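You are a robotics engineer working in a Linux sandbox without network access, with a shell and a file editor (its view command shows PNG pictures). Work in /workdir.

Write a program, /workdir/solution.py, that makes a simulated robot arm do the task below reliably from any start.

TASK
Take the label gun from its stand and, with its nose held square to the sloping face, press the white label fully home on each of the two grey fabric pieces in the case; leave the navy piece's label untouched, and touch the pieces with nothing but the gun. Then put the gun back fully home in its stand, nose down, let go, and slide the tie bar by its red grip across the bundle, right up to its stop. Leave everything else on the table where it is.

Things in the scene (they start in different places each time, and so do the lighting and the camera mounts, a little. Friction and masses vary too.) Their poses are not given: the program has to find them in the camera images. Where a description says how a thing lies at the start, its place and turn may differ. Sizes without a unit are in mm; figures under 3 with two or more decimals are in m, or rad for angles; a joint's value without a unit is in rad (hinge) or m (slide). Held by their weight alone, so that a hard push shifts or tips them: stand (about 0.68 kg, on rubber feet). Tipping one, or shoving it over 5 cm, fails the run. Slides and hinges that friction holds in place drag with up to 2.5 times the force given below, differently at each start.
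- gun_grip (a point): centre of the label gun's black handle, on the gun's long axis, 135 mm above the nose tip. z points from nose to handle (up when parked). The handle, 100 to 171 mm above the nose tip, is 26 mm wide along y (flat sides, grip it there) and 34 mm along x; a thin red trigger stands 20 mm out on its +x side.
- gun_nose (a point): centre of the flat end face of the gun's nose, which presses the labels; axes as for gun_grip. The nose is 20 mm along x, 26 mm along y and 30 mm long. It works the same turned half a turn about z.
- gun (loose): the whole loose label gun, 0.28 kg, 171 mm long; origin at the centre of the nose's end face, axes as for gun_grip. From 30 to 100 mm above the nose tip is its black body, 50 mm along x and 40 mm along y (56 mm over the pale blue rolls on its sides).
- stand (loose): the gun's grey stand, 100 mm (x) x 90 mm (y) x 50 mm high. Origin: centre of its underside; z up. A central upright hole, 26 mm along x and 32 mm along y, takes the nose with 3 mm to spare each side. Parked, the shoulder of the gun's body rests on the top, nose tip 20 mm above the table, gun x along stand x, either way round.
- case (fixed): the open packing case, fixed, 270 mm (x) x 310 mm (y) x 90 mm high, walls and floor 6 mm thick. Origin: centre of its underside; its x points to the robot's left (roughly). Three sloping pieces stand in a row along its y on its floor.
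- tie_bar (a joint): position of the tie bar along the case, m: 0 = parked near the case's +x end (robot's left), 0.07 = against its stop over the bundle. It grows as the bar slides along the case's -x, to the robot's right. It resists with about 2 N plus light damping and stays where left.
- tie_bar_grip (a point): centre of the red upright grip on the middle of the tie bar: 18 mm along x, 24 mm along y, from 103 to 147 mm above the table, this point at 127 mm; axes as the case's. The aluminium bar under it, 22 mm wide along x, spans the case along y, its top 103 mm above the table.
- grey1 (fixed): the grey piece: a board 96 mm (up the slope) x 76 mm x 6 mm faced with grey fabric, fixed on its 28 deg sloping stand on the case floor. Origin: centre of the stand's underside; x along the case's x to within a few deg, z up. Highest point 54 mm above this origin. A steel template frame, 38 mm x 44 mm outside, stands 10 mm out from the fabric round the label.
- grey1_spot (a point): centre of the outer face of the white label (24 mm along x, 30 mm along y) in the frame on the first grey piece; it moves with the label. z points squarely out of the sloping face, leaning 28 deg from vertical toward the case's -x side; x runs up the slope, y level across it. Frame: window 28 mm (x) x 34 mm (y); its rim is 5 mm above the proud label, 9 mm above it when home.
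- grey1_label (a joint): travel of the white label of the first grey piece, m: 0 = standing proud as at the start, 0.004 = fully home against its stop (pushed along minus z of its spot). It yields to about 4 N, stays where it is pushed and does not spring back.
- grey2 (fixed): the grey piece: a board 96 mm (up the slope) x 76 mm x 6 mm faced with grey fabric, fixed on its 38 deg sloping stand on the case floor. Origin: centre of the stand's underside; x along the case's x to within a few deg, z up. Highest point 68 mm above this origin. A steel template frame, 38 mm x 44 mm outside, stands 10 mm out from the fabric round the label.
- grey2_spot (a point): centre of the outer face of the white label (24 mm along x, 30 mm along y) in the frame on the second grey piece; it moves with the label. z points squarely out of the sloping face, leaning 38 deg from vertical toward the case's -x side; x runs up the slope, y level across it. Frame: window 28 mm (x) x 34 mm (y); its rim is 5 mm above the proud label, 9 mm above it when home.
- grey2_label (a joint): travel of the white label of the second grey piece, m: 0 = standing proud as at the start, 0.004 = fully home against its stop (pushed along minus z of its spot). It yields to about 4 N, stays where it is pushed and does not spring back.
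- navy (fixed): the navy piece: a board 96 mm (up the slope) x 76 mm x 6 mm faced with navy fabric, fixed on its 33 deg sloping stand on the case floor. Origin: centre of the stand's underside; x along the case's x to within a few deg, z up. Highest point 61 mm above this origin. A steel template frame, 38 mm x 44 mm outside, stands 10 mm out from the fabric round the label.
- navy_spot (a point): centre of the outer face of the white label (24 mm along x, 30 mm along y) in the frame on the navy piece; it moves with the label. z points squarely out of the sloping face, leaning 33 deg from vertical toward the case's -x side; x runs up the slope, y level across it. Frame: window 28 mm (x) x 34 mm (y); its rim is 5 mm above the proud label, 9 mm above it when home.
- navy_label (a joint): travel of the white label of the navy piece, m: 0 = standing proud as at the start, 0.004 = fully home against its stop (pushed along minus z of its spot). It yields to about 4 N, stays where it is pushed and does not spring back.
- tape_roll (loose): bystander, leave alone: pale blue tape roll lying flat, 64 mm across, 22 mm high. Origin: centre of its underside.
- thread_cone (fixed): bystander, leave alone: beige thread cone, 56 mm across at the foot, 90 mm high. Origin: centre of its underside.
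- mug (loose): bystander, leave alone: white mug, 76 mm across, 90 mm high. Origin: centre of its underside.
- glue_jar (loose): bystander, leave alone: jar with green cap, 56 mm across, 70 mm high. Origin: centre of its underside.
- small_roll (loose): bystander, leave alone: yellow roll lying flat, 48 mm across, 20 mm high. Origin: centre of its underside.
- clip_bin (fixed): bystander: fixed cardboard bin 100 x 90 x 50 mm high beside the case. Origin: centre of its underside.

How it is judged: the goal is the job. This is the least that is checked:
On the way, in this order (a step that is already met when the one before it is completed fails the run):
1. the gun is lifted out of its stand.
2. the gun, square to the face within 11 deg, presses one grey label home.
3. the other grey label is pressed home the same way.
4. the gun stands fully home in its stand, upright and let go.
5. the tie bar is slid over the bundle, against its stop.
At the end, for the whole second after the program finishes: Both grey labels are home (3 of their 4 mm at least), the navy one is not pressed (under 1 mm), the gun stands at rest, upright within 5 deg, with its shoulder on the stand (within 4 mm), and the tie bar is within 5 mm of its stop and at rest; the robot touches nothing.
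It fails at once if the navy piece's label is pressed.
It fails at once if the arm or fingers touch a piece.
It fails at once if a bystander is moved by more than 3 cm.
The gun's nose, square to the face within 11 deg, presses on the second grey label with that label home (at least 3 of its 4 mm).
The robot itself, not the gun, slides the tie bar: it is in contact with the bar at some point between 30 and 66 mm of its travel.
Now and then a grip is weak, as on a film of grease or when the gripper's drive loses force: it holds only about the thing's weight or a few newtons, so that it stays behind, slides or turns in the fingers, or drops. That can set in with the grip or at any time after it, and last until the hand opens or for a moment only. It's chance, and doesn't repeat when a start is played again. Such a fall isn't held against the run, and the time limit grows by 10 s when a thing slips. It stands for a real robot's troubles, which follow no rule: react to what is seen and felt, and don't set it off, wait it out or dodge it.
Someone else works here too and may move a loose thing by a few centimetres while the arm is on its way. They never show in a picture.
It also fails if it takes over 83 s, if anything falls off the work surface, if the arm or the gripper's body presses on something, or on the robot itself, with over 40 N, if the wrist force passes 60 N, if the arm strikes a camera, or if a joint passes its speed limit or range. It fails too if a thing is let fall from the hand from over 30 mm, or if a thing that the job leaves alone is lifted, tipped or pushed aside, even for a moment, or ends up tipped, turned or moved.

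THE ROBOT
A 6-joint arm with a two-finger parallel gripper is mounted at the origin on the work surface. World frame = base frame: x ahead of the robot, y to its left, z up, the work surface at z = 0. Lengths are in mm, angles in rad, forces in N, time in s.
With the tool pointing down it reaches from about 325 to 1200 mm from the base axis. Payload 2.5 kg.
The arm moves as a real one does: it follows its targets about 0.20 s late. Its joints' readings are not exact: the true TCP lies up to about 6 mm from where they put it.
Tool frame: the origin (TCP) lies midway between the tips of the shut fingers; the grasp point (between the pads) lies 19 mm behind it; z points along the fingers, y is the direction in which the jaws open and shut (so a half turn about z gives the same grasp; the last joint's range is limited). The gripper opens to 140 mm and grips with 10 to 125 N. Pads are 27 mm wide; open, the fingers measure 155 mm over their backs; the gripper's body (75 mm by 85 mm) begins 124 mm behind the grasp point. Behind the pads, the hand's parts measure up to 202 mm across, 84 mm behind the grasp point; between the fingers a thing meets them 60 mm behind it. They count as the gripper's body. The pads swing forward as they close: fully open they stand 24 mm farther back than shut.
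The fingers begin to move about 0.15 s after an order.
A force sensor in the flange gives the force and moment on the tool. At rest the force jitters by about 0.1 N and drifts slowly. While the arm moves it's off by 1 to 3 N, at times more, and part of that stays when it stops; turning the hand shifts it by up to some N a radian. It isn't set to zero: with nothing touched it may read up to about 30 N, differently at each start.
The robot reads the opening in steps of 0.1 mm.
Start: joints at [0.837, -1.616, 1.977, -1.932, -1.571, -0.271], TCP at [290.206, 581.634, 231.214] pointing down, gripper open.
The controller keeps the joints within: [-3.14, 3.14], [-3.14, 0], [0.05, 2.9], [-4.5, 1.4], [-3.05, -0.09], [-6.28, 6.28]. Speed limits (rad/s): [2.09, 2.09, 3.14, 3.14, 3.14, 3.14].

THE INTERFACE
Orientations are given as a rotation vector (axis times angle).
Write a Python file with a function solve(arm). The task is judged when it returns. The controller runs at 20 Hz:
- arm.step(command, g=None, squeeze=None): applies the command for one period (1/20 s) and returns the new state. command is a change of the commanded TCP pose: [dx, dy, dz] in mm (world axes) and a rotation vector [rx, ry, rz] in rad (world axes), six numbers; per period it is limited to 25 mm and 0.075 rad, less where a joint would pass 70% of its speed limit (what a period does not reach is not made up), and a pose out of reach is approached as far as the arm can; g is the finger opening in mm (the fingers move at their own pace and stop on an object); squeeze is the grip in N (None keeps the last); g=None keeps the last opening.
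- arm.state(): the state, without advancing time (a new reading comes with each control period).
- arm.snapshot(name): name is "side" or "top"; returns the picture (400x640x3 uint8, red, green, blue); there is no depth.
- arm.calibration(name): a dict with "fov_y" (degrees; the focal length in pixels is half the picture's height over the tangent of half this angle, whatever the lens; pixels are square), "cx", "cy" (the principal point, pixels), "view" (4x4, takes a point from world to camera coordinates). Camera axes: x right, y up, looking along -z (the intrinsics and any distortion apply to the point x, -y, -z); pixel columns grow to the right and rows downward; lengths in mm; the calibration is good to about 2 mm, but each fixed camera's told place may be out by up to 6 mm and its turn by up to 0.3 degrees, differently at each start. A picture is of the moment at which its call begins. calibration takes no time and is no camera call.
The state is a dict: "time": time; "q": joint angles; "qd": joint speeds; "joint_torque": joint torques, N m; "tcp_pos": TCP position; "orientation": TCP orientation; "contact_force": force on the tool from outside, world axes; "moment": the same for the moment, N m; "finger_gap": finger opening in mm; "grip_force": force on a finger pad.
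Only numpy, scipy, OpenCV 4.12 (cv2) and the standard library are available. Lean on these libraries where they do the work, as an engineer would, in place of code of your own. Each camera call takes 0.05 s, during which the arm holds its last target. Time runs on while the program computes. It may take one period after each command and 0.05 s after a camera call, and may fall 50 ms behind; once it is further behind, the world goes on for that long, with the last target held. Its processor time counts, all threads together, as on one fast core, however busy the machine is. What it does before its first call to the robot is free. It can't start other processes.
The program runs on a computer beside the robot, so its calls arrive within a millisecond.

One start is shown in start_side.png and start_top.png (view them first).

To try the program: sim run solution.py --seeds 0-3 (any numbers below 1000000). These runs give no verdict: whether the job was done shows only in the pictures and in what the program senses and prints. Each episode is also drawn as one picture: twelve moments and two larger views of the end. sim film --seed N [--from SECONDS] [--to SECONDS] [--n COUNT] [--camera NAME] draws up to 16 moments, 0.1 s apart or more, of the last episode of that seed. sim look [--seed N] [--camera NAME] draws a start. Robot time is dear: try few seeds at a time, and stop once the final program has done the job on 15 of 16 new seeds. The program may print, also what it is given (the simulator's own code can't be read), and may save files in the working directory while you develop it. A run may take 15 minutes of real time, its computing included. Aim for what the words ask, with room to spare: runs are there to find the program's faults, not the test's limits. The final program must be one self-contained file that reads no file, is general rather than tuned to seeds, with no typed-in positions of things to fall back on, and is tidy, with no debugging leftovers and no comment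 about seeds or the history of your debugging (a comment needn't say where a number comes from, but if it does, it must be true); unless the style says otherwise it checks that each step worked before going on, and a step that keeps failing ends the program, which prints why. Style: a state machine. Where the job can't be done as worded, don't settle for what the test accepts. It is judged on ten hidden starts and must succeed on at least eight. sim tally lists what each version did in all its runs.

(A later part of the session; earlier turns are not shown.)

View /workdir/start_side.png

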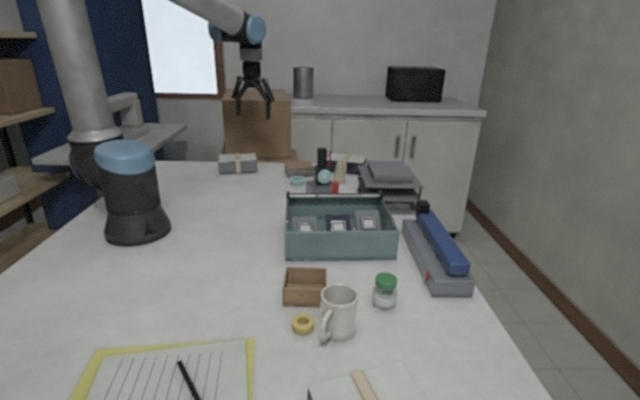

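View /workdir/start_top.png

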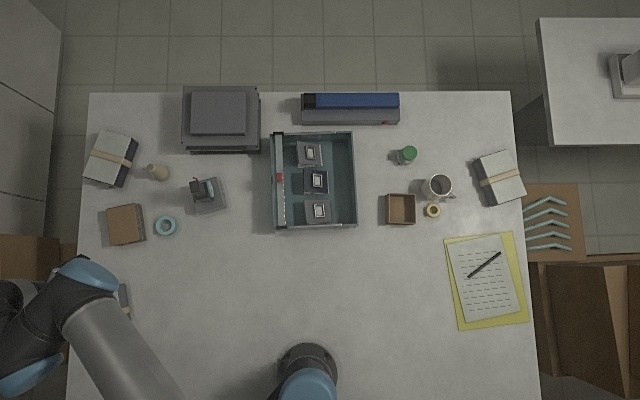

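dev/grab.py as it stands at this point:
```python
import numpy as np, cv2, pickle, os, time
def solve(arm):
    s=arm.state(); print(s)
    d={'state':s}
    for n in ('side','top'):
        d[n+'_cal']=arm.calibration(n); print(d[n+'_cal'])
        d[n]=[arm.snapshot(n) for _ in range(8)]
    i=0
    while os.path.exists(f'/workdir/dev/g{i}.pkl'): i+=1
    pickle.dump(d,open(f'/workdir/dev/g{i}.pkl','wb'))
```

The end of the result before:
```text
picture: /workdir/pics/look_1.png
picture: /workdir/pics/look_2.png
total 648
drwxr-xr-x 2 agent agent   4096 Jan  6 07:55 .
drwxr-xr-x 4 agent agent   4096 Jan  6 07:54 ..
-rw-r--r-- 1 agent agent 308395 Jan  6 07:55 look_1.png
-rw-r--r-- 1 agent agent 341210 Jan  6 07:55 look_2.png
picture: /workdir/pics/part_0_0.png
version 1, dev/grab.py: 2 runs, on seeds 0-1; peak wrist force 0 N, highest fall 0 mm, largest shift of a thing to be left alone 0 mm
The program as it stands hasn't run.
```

```bash
cd /workdir; sim run dev/grab.py --seeds 2-11 | grep seed; cat > dev/m.py <<'E'
import pickle,cv2,numpy as np
T=[];S=[]
for i in range(12):
    d=pickle.load(open(f'dev/g{i}.pkl','rb'))
    T.append(np.mean(d['top'],0)[90:270,130:430,::-1]);S.append(np.mean(d['side'],0)[120:300,200:500,::-1])
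    print(i,np.std(np.array(d['top'],float),0).mean(),np.std(np.array(d['side'],float),0).mean(),np.linalg.inv(d['top_cal']['view'])[:3,3].round(),np.linalg.inv(d['side_cal']['view'])[:3,3].round())
for n,L in(('T',T),('S',S)):
    m=np.vstack([np.hstack(L[j*3:j*3+3]) for j in range(4)])
    cv2.imwrite(f'dev/{n}.png',cv2.resize(np.clip(m*1.3,0,255).astype(np.uint8),None,fx=2,fy=2,interpolation=cv2.INTER_CUBIC))
E
python3 dev/m.py
```

View /workdir/dev/T.png

View /workdir/dev/S.png

```text
seed 2: ran (2.1 s)
seed 3: ran (2.1 s)
seed 4: ran (2.1 s)
seed 5: ran (2.1 s)
seed 6: ran (2.1 s)
seed 7: ran (2.1 s)
seed 8: ran (2.1 s)
seed 9: ran (2.1 s)
seed 10: ran (2.1 s)
seed 11: ran (2.1 s)
0 1.7761846780921653 1.3598672340585967 [ 371.  -19. 1241.] [  541. -1085.   526.]
1 1.782694892097687 1.3421817067699602 [ 354.   -9. 1262.] [  540. -1071.   540.]
2 1.9098577122041316 1.3787887120258915 [ 365.    8. 1267.] [  536. -1067.   562.]
3 1.8545672879499033 1.3858185016113893 [ 378.   -9. 1268.] [  520. -1061.   526.]
4 1.8840331151647784 1.3257491203966596 [ 364.    3. 1253.] [  523. -1074.   545.]
5 1.8486502733066075 1.3517333040822042 [ 355.  -22. 1266.] [  556. -1098.   555.]
6 1.8184569255302898 1.4074535585365628 [ 351.  -18. 1246.] [  522. -1089.   546.]
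7 1.87842454090523 1.6949796739562408 [ 391.  -23. 1256.] [  541. -1085.   539.]
8 1.9618112103179857 1.317802556242672 [ 386.   -0. 1258.] [  555. -1083.   564.]
9 1.8338872503071795 1.2604857643535443 [ 364.  -10. 1267.] [  554. -1069.   548.]
10 1.8361087102392608 1.3002833693434432 [ 391.  -19. 1272.] [  558. -1066.   565.]
11 1.8166449791811095 1.2840061525362179 [ 361.  -17. 1273.] [  547. -1087.   568.]
```

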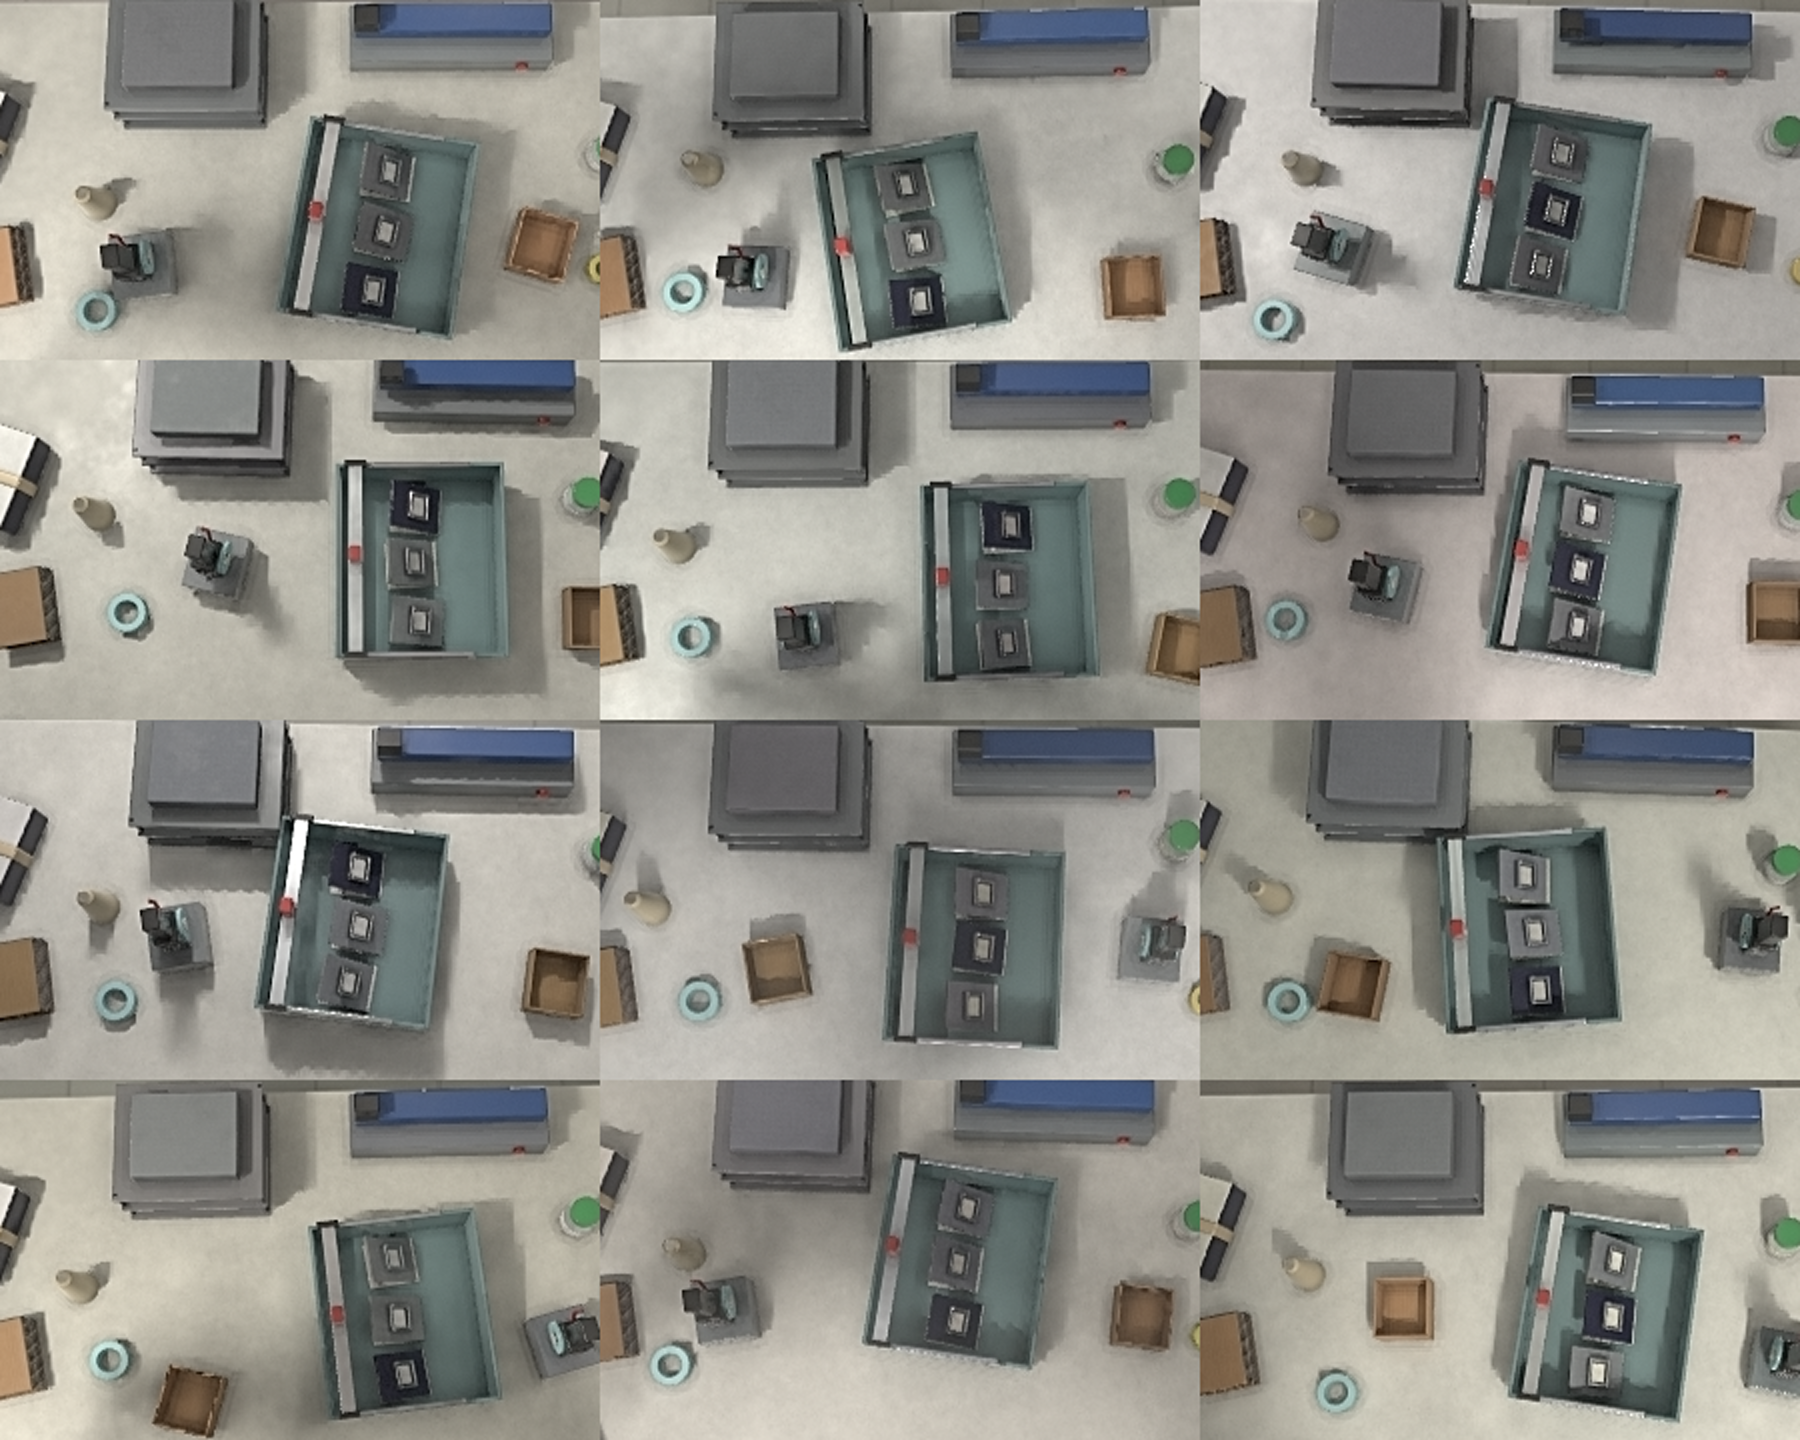

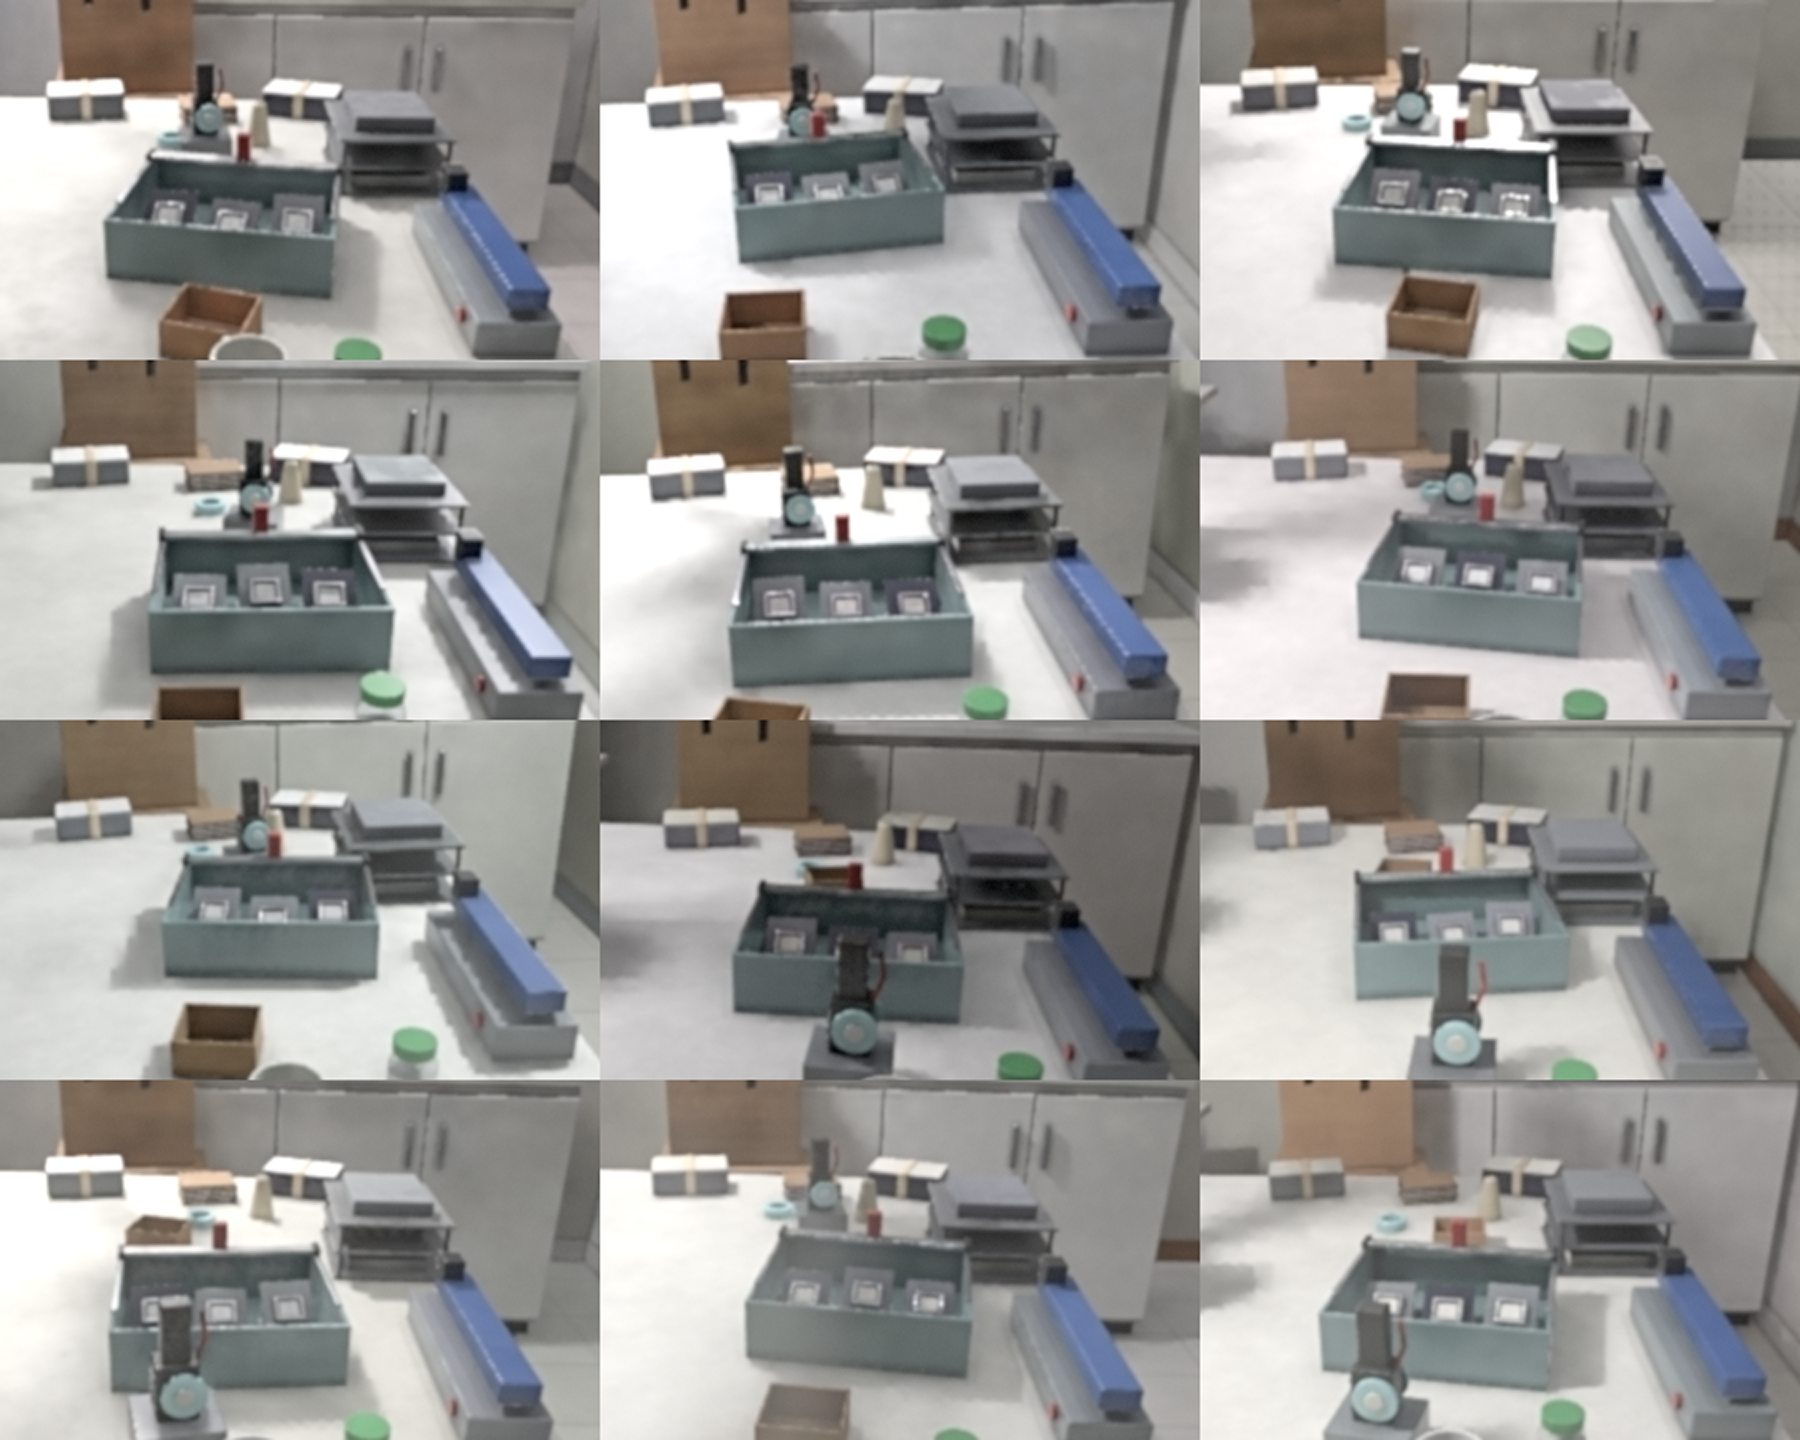

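```bash
cd /workdir; cat > dev/z.py <<'E'
import pickle,cv2,numpy as np
def L(i,c): return np.mean(pickle.load(open(f'dev/g{i}.pkl','rb'))[c],0)[:,:,::-1]
def Z(a,f): return cv2.resize(np.clip(255*(np.clip(a,0,255)/255)**.7,0,255).astype(np.uint8),None,fx=f,fy=f,interpolation=cv2.INTER_CUBIC)
r1=np.hstack([Z(L(8,'side')[225:325,295:360],8),Z(L(7,'side')[220:320,295:360],8),Z(L(11,'side')[220:320,255:320],8)])
r2=np.hstack([Z(L(4,'top')[135:260,285:385],6),Z(L(4,'side')[180:305,250:410],6)])
cv2.imwrite('dev/z.png',np.vstack([r1,r2]))
E
python3 dev/z.py
python3 - <<'E'
import numpy as np
from scipy.spatial.transform import Rotation as R
q=[0.83698929, -1.61630577,  1.97742032, -1.93189592, -1.57079975,-0.27102797]
for name,d,a in (('10e',[180.7,0,0,174.15,119.85,116.55],[0,-612.7,-571.55,0,0,0]),('mj',[181,0,0,174,120,100],[0,-613,-571,0,0,0])):
  al=[np.pi/2,0,0,np.pi/2,-np.pi/2,0]
  T=np.diag([-1.,-1,1,1])
  for i in range(6):
    c,s,ca,sa=np.cos(q[i]),np.sin(q[i]),np.cos(al[i]),np.sin(al[i])
    T=T@np.array([[c,-s*ca,s*sa,a[i]*c],[s,c*ca,-c*sa,a[i]*s],[0,sa,ca,d[i]],[0,0,0,1]]);print(T[:3,3].round(1))
  print(T.round(3))
print(R.from_rotvec([2.67167448e+00,  1.65278947e+00,0]).as_matrix().round(3))
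E
```

View /workdir/dev/z.png

```text
[  0.    0.  180.7]
[-18.7 -20.7 792.8]
[339.4 376.4 590.8]
[210.1 493.  590.8]
[290.3 582.  590.8]
[290.3 582.  474.3]
[[ 8.95000e-01 -4.46000e-01 -0.00000e+00  2.90347e+02]
 [-4.46000e-01 -8.95000e-01 -0.00000e+00  5.82006e+02]
 [-0.00000e+00  0.00000e+00 -1.00000e+00  4.74275e+02]
 [ 0.00000e+00  0.00000e+00  0.00000e+00  1.00000e+00]]
[  0.   0. 181.]
[-18.7 -20.7 793.4]
[339.1 376.  591.6]
[209.8 492.5 591.6]
[290.2 581.6 591.6]
[290.2 581.6 491.6]
[[ 8.95000e-01 -4.46000e-01 -0.00000e+00  2.90206e+02]
 [-4.46000e-01 -8.95000e-01 -0.00000e+00  5.81625e+02]
 [-0.00000e+00  0.00000e+00 -1.00000e+00  4.91619e+02]
 [ 0.00000e+00  0.00000e+00  0.00000e+00  1.00000e+00]]
[[ 0.446  0.895  0.   ]
 [ 0.895 -0.446 -0.   ]
 [-0.     0.    -1.   ]]
```

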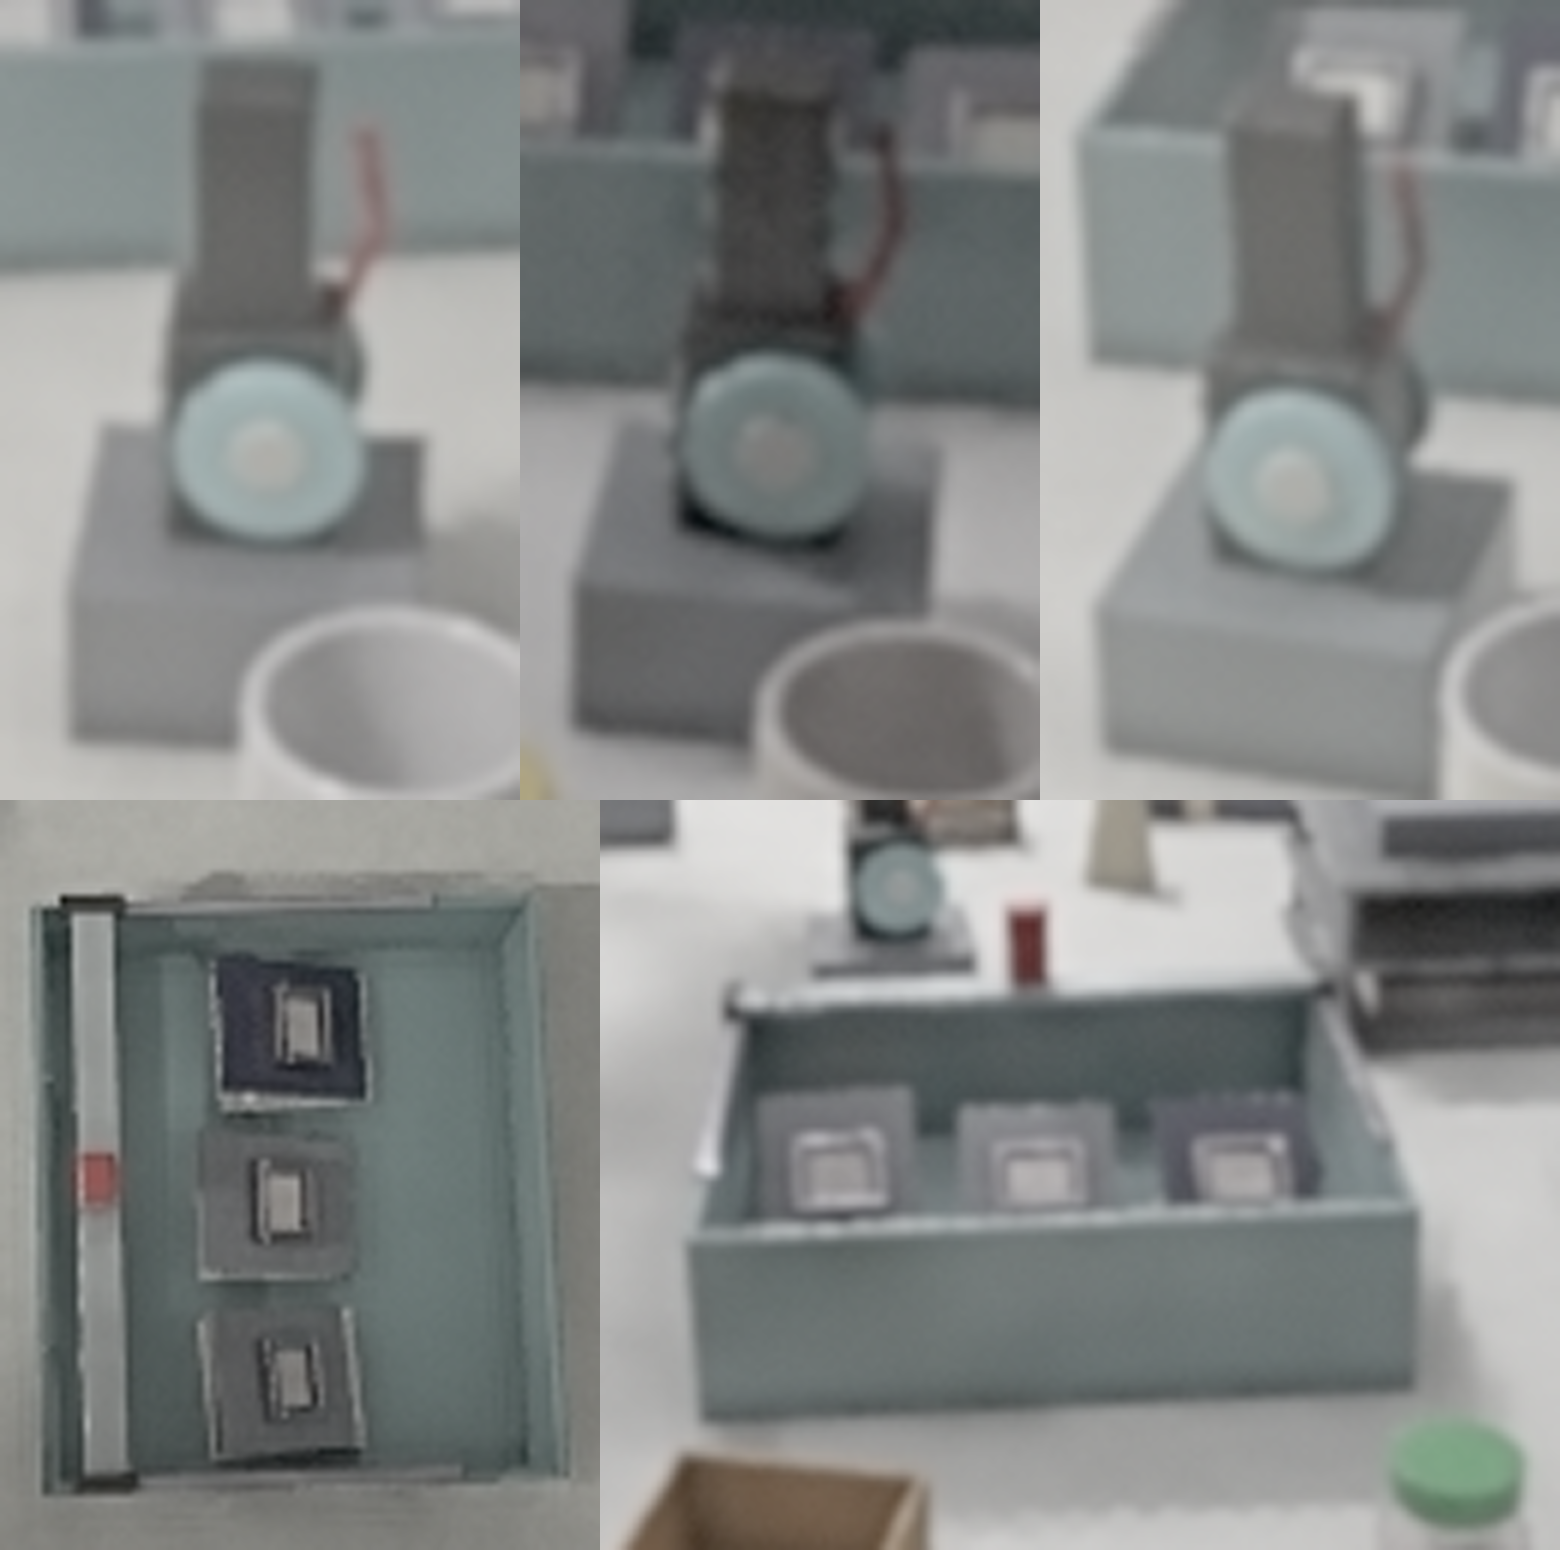

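```bash
cd /workdir; cat > dev/vis.py <<'E'
import cv2
import numpy as np
from scipy.spatial.transform import Rotation

cv2.setNumThreads(1)

# ---------------------------------------------------------------- geometry


def pose(xyz=(0, 0, 0), yaw=0.0, pitch=0.0):
    """4x4 transform: a turn about z, then about the new y."""
    c, s, cp, sp = np.cos(yaw), np.sin(yaw), np.cos(pitch), np.sin(pitch)
    return np.array([[c * cp, -s, c * sp, xyz[0]], [s * cp, c, s * sp, xyz[1]],
                     [-sp, 0, cp, xyz[2]], [0, 0, 0, 1.0]])


def apply(T, points):
    return np.asarray(points, float) @ T[:3, :3].T + T[:3, 3]


def yaw_of(T):
    return np.arctan2(-T[0, 1], T[1, 1])


def prism(outline, y0, y1, paint, T=np.eye(4), smooth=False):
    """Faces (corners, normal, paint, shade) of a convex x-z outline drawn out along y.

    Faces with the same paint and shade are taken to have one colour in a picture."""
    outline = np.asarray(outline, float)
    near, far = (apply(T, np.insert(outline, 1, y, axis=1)) for y in (y0, y1))
    centre = (near.mean(0) + far.mean(0)) / 2
    n = len(outline)
    polygons = [near, far] + [np.array([near[i - 1], near[i], far[i], far[i - 1]]) for i in range(n)]
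    faces = []
    for k, corners in enumerate(polygons):
        normal = np.cross(corners[1] - corners[0], corners[2] - corners[1])
        normal *= np.sign(normal @ (corners[0] - centre)) / np.linalg.norm(normal)
        faces.append((corners, normal, paint, min(k, 2) if smooth else k))
    return faces


def box(x, y, z, paint, T=np.eye(4)):
    return prism([(x[0], z[0]), (x[1], z[0]), (x[1], z[1]), (x[0], z[1])], *y, paint, T)


def disc(x, z, radius, y, paint):
    a = np.linspace(0, 2 * np.pi, 16, endpoint=False)
    return prism(np.c_[x + radius * np.cos(a), z + radius * np.sin(a)], *y, paint, smooth=True)


class Mesh:
    def __init__(self, *solids):
        faces = [f for solid in solids for f in solid]
        self.points = np.vstack([f[0] for f in faces])
        self.starts = np.cumsum([0] + [len(f[0]) for f in faces])
        self.normals = np.array([f[1] for f in faces])
        keys = sorted({f[2:] for f in faces})
        self.paints = [k[0] for k in keys]
        self.patch = [keys.index(f[2:]) for f in faces]


def gun_mesh(rx=3.0, rz=62.0, rr=27.0, hr=10.0):
    return Mesh(box((-10, 10), (-13, 13), (0, 30), "nose"),
                box((-25, 25), (-20, 20), (30, 100), "black"),
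                box((-17, 17), (-13, 13), (100, 171), "handle"),
                disc(rx, rz, rr, (-28, -20), "blue"), disc(rx, rz, rr, (20, 28), "blue"),
                disc(rx, rz, hr, (-28.5, 28.5), "white"),
                prism([(20, 100), (26, 100), (38, 125), (32, 125)], -3, 3, "red"),
                prism([(32, 125), (38, 125), (34, 156), (28, 156)], -3, 3, "red"))


GUN = gun_mesh()
STAND = Mesh(box((-50, 50), (-45, 45), (0, 50), "grey"), box((-13, 13), (-16, 16), (49, 50.2), "hole"))
CASE = Mesh(box((-129, 129), (-149, 149), (0, 6), "floor"),
            box((129, 135), (-155, 155), (0, 90), "left wall"),
            box((-135, -129), (-155, 155), (0, 90), "right wall"),
            box((-129, 129), (149, 155), (0, 90), "near wall"),
            box((-129, 129), (-155, -149), (0, 90), "far wall"))
TIE_BAR = Mesh(box((-11, 11), (-150, 150), (97, 103), "bar"), box((-9, 9), (-12, 12), (103, 147), "red"),
               box((-15, 15), (148, 160), (90, 105), "black"), box((-15, 15), (-160, -148), (90, 105), "black"))
BOARD = Mesh(box((-48, 48), (-38, 38), (-6, 0), "fabric"))
LABEL = Mesh(box((-12, 12), (-15, 15), (0, 5), "white"),
             box((-19, -14), (-22, 22), (0, 10), "steel"), box((14, 19), (-22, 22), (0, 10), "steel"),
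             box((-14, 14), (-22, -17), (0, 10), "steel"), box((-14, 14), (17, 22), (0, 10), "steel"))

# ---------------------------------------------------------------- model fitting


class Camera:
    def __init__(self, calibration, height, blur):
        self.view = np.array(calibration["view"], float) * [[1], [-1], [-1], [1]]
        self.focal = height / 2 / np.tan(np.radians(calibration["fov_y"]) / 2)
        self.centre = np.array([calibration["cx"], calibration["cy"]], float)
        self.position = np.linalg.inv(self.view)[:3, 3]
        self.blur = blur

    def project(self, points):
        p = apply(self.view, points)
        return self.focal * p[..., :2] / p[..., 2:] + self.centre

    def on_level(self, pixels, z):
        """Where the rays of these pixels meet the level plane at height z."""
        xy = (np.asarray(pixels, float) - self.centre) / self.focal
        rays = np.concatenate([xy, np.ones_like(xy[..., :1])], -1) @ self.view[:3, :3]
        return self.position + rays * (z - self.position[2]) / rays[..., 2:]


def render(camera, window, scene, shift=(0, 0), fine=4):
    """Patch number (0: none) of each sub-pixel of the window, for a list of (mesh, pose)."""
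    u0, v0, u1, v1 = window
    h, w = (v1 - v0) * fine, (u1 - u0) * fine
    patches, nearness = np.zeros((h, w), np.uint8), np.zeros((h, w), np.float32)
    us, vs = np.arange(w, dtype=np.float32), np.arange(h, dtype=np.float32)[:, None]
    f = camera.focal * fine
    c = (camera.centre + shift - (u0, v0) + 0.5) * fine - 0.5
    first = 1
    for mesh, T in scene:
        M = camera.view @ T
        points, normals = apply(M, mesh.points), mesh.normals @ M[:3, :3].T
        pixels = f * points[:, :2] / points[:, 2:] + c
        starts = mesh.starts[:-1]
        offsets = np.einsum("ij,ij->i", normals, points[starts])
        lows = np.clip(np.floor(np.minimum.reduceat(pixels, starts)), 0, (w, h)).astype(int)
        highs = np.clip(np.ceil(np.maximum.reduceat(pixels, starts)) + 1, 0, (w, h)).astype(int)
        for i in np.flatnonzero((offsets < -1) & (highs > lows).all(1)):
            (x0, y0), (x1, y1) = lows[i], highs[i]
            inside = np.zeros((y1 - y0, x1 - x0), np.uint8)
            corners = (pixels[starts[i]:mesh.starts[i + 1]] - lows[i]) * 16
            cv2.fillConvexPoly(inside, np.rint(corners).astype(np.int32), 1, shift=4)
            a, b, d = (normals[i] / offsets[i]).tolist()
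            near = (us[x0:x1] - float(c[0])) * float(a / f) + ((vs[y0:y1] - float(c[1])) * float(b / f) + d)
            wins = inside.view(bool) & (near > nearness[y0:y1, x0:x1])
            np.copyto(nearness[y0:y1, x0:x1], near, where=wins)
            np.copyto(patches[y0:y1, x0:x1], first + mesh.patch[i], where=wins)
        first += len(mesh.paints)
    return patches


def gaussian(image, sigma):
    return cv2.GaussianBlur(image, (0, 0), sigma, borderType=cv2.BORDER_REPLICATE)


def grown(mask, pixels):
    return cv2.dilate(mask.astype(np.uint8), np.ones((2 * pixels + 1,) * 2, np.uint8)) > 0


def window_round(camera, image, scene, margin, shift=(0, 0)):
    pixels = np.vstack([camera.project(apply(T, mesh.points)) for mesh, T in scene]) + shift
    size = np.array(image.shape[1::-1])
    low = np.clip(pixels.min(0) - margin, 0, size - 4).astype(int)
    return (*low, *np.clip(pixels.max(0) + margin + 1, low + 4, size).astype(int))


def crop(image, window):
    return image[window[1]:window[3], window[0]:window[2]]


class View:
    """One picture to be explained by a scene. `scene(p)` gives the (mesh, pose) list for parameters p.

    Only the surroundings of the first `subject` items count (None: all of them); `hidden` masks pixels out;
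    `backdrop` is a picture without the subject; `shift(p)` corrects the camera's aim, in pixels."""

    FINE = 4

    def __init__(self, camera, image, scene, subject=None, hidden=None, backdrop=None, shift=lambda p: (0, 0)):
        self.camera, self.image, self.scene, self.subject = camera, image, scene, subject
        self.hidden, self.backdrop, self.shift = hidden, backdrop, shift

    def edges(self, image):
        """Band-pass filter: keeps edges, drops shading."""
        return gaussian(image, self.scale) - gaussian(image, 2 * self.scale + 1)

    def patches(self, p):
        return render(self.camera, self.window, self.scene(p), self.shift(p), self.FINE)

    def prepare(self, p, scale):
        """Choose the pixels to compare and solve for the colour of each patch; returns the residual."""
        scene = self.scene(p)
        self.scale = scale
        self.window = window_round(self.camera, self.image, scene[:self.subject], 4 + 2 * scale, self.shift(p))
        seen = crop(self.image, self.window)
        h, w = seen.shape[:2]
        count = 1 + sum(len(mesh.paints) for mesh, _ in scene)
        cell = (np.arange(h * self.FINE) // self.FINE * w)[:, None] + np.arange(w * self.FINE) // self.FINE
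        patches = self.patches(p)
        cover = np.bincount((cell * count + patches).ravel(), minlength=h * w * count)
        cover = cover.reshape(h, w, count).astype(np.float32) / self.FINE ** 2
        own = 1 + sum(len(mesh.paints) for mesh, _ in scene[:self.subject])
        self.used = grown(cover[..., 1:own].sum(2) > 0.3, int(1.5 + scale))
        if self.hidden is not None:
            self.used &= ~crop(self.hidden, self.window)
        if self.backdrop is not None:
            self.behind = crop(self.backdrop, self.window)
        else:
            clear = (~grown(cover[..., 0] < 0.7, 1)).astype(np.float32)[..., None].repeat(3, 2) + 1e-6
            self.behind = ((gaussian(seen * clear, 1.5) + 0.01 * gaussian(seen * clear, 6))
                           / (gaussian(clear, 1.5) + 0.01 * gaussian(clear, 6)))
        shown = np.flatnonzero(cover.any((0, 1))[1:]) + 1
        self.colours = np.zeros((256, 1, 4), np.float32)
        self.colours[0, 0, 3] = 1
        self.target = self.edges(seen)[self.used]
        if not len(shown) or not self.used.any():
            return self.target
        soft = gaussian(np.ascontiguousarray(cover[..., shown]), self.camera.blur).reshape(h, w, -1)
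        rest = seen - gaussian(cover[..., :1] * self.behind, self.camera.blur)
        A = np.vstack([self.edges(soft).reshape(h, w, -1)[self.used], 0.05 * soft[self.used]])
        b = np.vstack([self.edges(rest)[self.used], 0.05 * rest[self.used]])
        mean = seen[self.used].mean(0)
        ridge = 1e-3 * np.eye(len(shown))
        self.colours[shown, 0, :3] = np.clip(np.linalg.solve(A.T @ A + ridge, A.T @ b + 1e-3 * mean), 0, 300)
        return self.residual(p, patches)

    def predicted(self, patches):
        paint = cv2.LUT(cv2.merge([patches] * 4), self.colours)
        paint = cv2.resize(paint, self.used.shape[::-1], interpolation=cv2.INTER_AREA)
        return gaussian(paint[..., :3] + paint[..., 3:] * self.behind, self.camera.blur)

    def residual(self, p, patches=None):
        return self.edges(self.predicted(self.patches(p) if patches is None else patches))[self.used] - self.target


def fit(views, start, steps, spread=None, scales=(1.5, 1.0, 0.6, 0.6, 0.6)):
    """Robust Gauss-Newton fit of the parameters, coarse to fine; colours are solved anew each round.

    `steps` are the difference steps (about half a pixel), `spread` how far each parameter may
    plausibly be from its start. Returns the parameters and the share of edge energy left unexplained."""
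    start, steps = np.array(start, float), np.array(steps, float)
    stiffness = 1e-3 + (0 if spread is None else (steps / spread) ** 2) + np.zeros(len(start))
    p = start.copy()
    for scale in scales:
        H, g = np.diag(stiffness), stiffness * (p - start) / steps
        for view in views:
            r = view.prepare(p, scale)
            if not len(r):
                continue
            J = np.stack([(view.residual(p + d) - view.residual(p - d)).ravel() / 2 for d in np.diag(steps)], 1)
            size = np.linalg.norm(r, axis=1)
            noise = 2 * np.median(size) + 0.2
            weights = np.repeat(1 / (noise ** 2 + size ** 2), 3)
            H += J.T @ (J * weights[:, None])
            g += J.T @ (r.ravel() * weights)
        p -= np.clip(1.3 * np.linalg.solve(H, g), -4, 4) * steps
    left = [(np.sum(view.prepare(p, scales[-1]) ** 2), np.sum(view.target ** 2)) for view in views]
    return p, np.array([a / b if b else 1.0 for a, b in left])
E
cat > dev/util.py <<'E'
import pickle,cv2,numpy as np
from vis import *
def load(i,bt=0.45,bs=0.9):
    d=pickle.load(open(f'/workdir/dev/g{i}.pkl','rb'))
    return (Camera(d['top_cal'],400,bt),np.mean(d['top'][:4],0).astype(np.float32),Camera(d['side_cal'],400,bs),np.mean(d['side'][:4],0).astype(np.float32))
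def show(view,p,size=300):
    a=crop(view.image,view.window);b=view.predicted(view.patches(p))
    r=np.full_like(a,128);r[view.used]+=view.residual(p)*5
    f=size/max(a.shape[:2])
    out=np.zeros((size,3*size,3),np.uint8)
    for k,x in enumerate((a,b,r)):
        if k<2: x=255*(np.clip(x,0,255)/255)**.75
        x=cv2.resize(np.clip(x,0,255).astype(np.uint8)[...,::-1],None,fx=f,fy=f,interpolation=cv2.INTER_CUBIC)[:size,:size]
        out[:x.shape[0],k*size:k*size+x.shape[1]]=x
    return out
def sheet(L,cols,name='/workdir/dev/z.png'):
    L=list(L)
    while len(L)%cols: L.append(np.zeros_like(L[0]))
    cv2.imwrite(name,np.vstack([np.hstack(L[i:i+cols]) for i in range(0,len(L),cols)]))
E
cat > dev/t1.py <<'E'
from util import *
import time
np.set_printoptions(precision=2,suppress=True,linewidth=150)
L=[];M=[];res={}
for i in range(12):
    ct,it,cs,is_=load(i)
    table=np.median(it[130:330,120:500].reshape(-1,3),0)
    n=gaussian(it,0.7)/table
    r,g,b=n.transpose(2,0,1)
    teal=((g+b)/2>1.13*r)&(g>0.93*b)&(g<1.12*b)
    red=r>1.5*np.maximum(g,b)
    v=np.clip(n*170,0,255).astype(np.uint8)[...,::-1].copy();v[teal]=(255,255,0);v[red]=(0,0,255);M.append(v[70:300,100:540])
    m=cv2.morphologyEx(teal.astype(np.uint8),cv2.MORPH_CLOSE,np.ones((3,3)))
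    k,lab,st,ce=cv2.connectedComponentsWithStats(m)
    j=1+np.argmax(st[1:,4]);pts=np.argwhere(lab==j)[:,::-1]
    (x,y),sz,a=cv2.minAreaRect(ct.on_level(pts,80)[:,:2].astype(np.float32))
    yaw=np.radians((a-45)%90+45)
    sc=lambda p:[(CASE,pose((p[0],p[1],0),p[2])),(TIE_BAR,pose((p[0],p[1],0),p[2])@pose((p[3],0,0)))]
    vs=[View(ct,it,sc),View(cs,is_,sc,shift=lambda p:p[4:6])]
    t=time.time()
    p,e=fit(vs,[x,y,yaw,105,0,0],[1.5,1.5,.01,1.5,.5,.5],scales=(3,2,1.5,1,.6,.6,.6))
    print(i,table,np.array([x,y,yaw,*sz]),p,e,time.time()-t);res[i]=p
    if i<4:L+=[show(v,p) for v in vs]
sheet(L,2);sheet(M,3,'/workdir/dev/T.png');pickle.dump(res,open('case.pkl','wb'))
E
cd dev; OMP_NUM_THREADS=1 python3 t1.py
```

View /workdir/dev/z.png

View /workdir/dev/T.png

```text
0 [134.5  131.25 122.25] [542.53 -62.93   1.41 218.19 307.01] [541.82 -57.85   1.41 106.66   0.47   0.04] [0.69 0.56] 0.7302062511444092
1 [133.25 131.25 125.12] [525.67  65.89   1.73 303.07 220.2 ] [526.36  70.63   1.72  98.16   1.01   0.26] [0.68 0.45] 0.6348776817321777
2 [130.75 128.25 124.75] [579.13 -14.8    1.44 224.8  306.45] [578.87 -13.11   1.43 100.32  -0.2   -1.73] [0.64 0.44] 0.6234562397003174
3 [130.25 128.   119.5 ] [ 570.77 -100.06    1.59  306.26  224.36] [570.52 -97.27   1.6  103.07  -0.34  -0.69] [0.59 0.67] 0.5667386054992676
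4 [124.5  122.25 115.5 ] [ 544.8  -102.42    1.59  306.89  226.13] [543.08 -94.52   1.59  94.57   0.04  -0.5 ] [0.71 0.55] 0.5906538963317871
5 [132.   126.25 120.5 ] [576.6  -49.41   1.42 220.23 306.31] [577.56 -44.71   1.42  99.88   1.36  -2.94] [0.72 0.58] 0.6407496929168701
6 [133.   130.25 124.25] [578.33   6.36   1.48 221.97 305.73] [578.8    5.07   1.48 103.33  -1.35  -1.54] [0.63 0.72] 0.5836467742919922
7 [133.75 132.   125.75] [562.43 -58.4    1.54 215.13 272.68] [564.88 -53.38   1.53 112.93  -3.52  -0.81] [0.72 0.75] 0.5915799140930176
8 [133.  131.5 121. ] [570.89  18.03   1.67 304.83 228.65] [569.27  25.15   1.67  99.6   -0.5   -0.76] [0.75 0.5 ] 0.5582997798919678
9 [131.5  127.   116.75] [544.37 -91.01   1.67 306.85 224.8 ] [543.12 -88.42   1.66 101.3   -0.87  -0.36] [0.72 0.76] 0.6370041370391846
10 [125.5  121.75 114.5 ] [593.19 -30.31   1.45 228.6  303.81] [595.79 -28.26   1.45 102.25  -0.68  -2.12] [0.71 0.69] 0.6493704319000244
11 [145.25 143.   131.5 ] [526.38 -81.69   1.41 220.87 304.5 ] [526.58 -74.22   1.41 114.3    2.18  -1.28] [0.63 0.87] 0.6870956420898438
```

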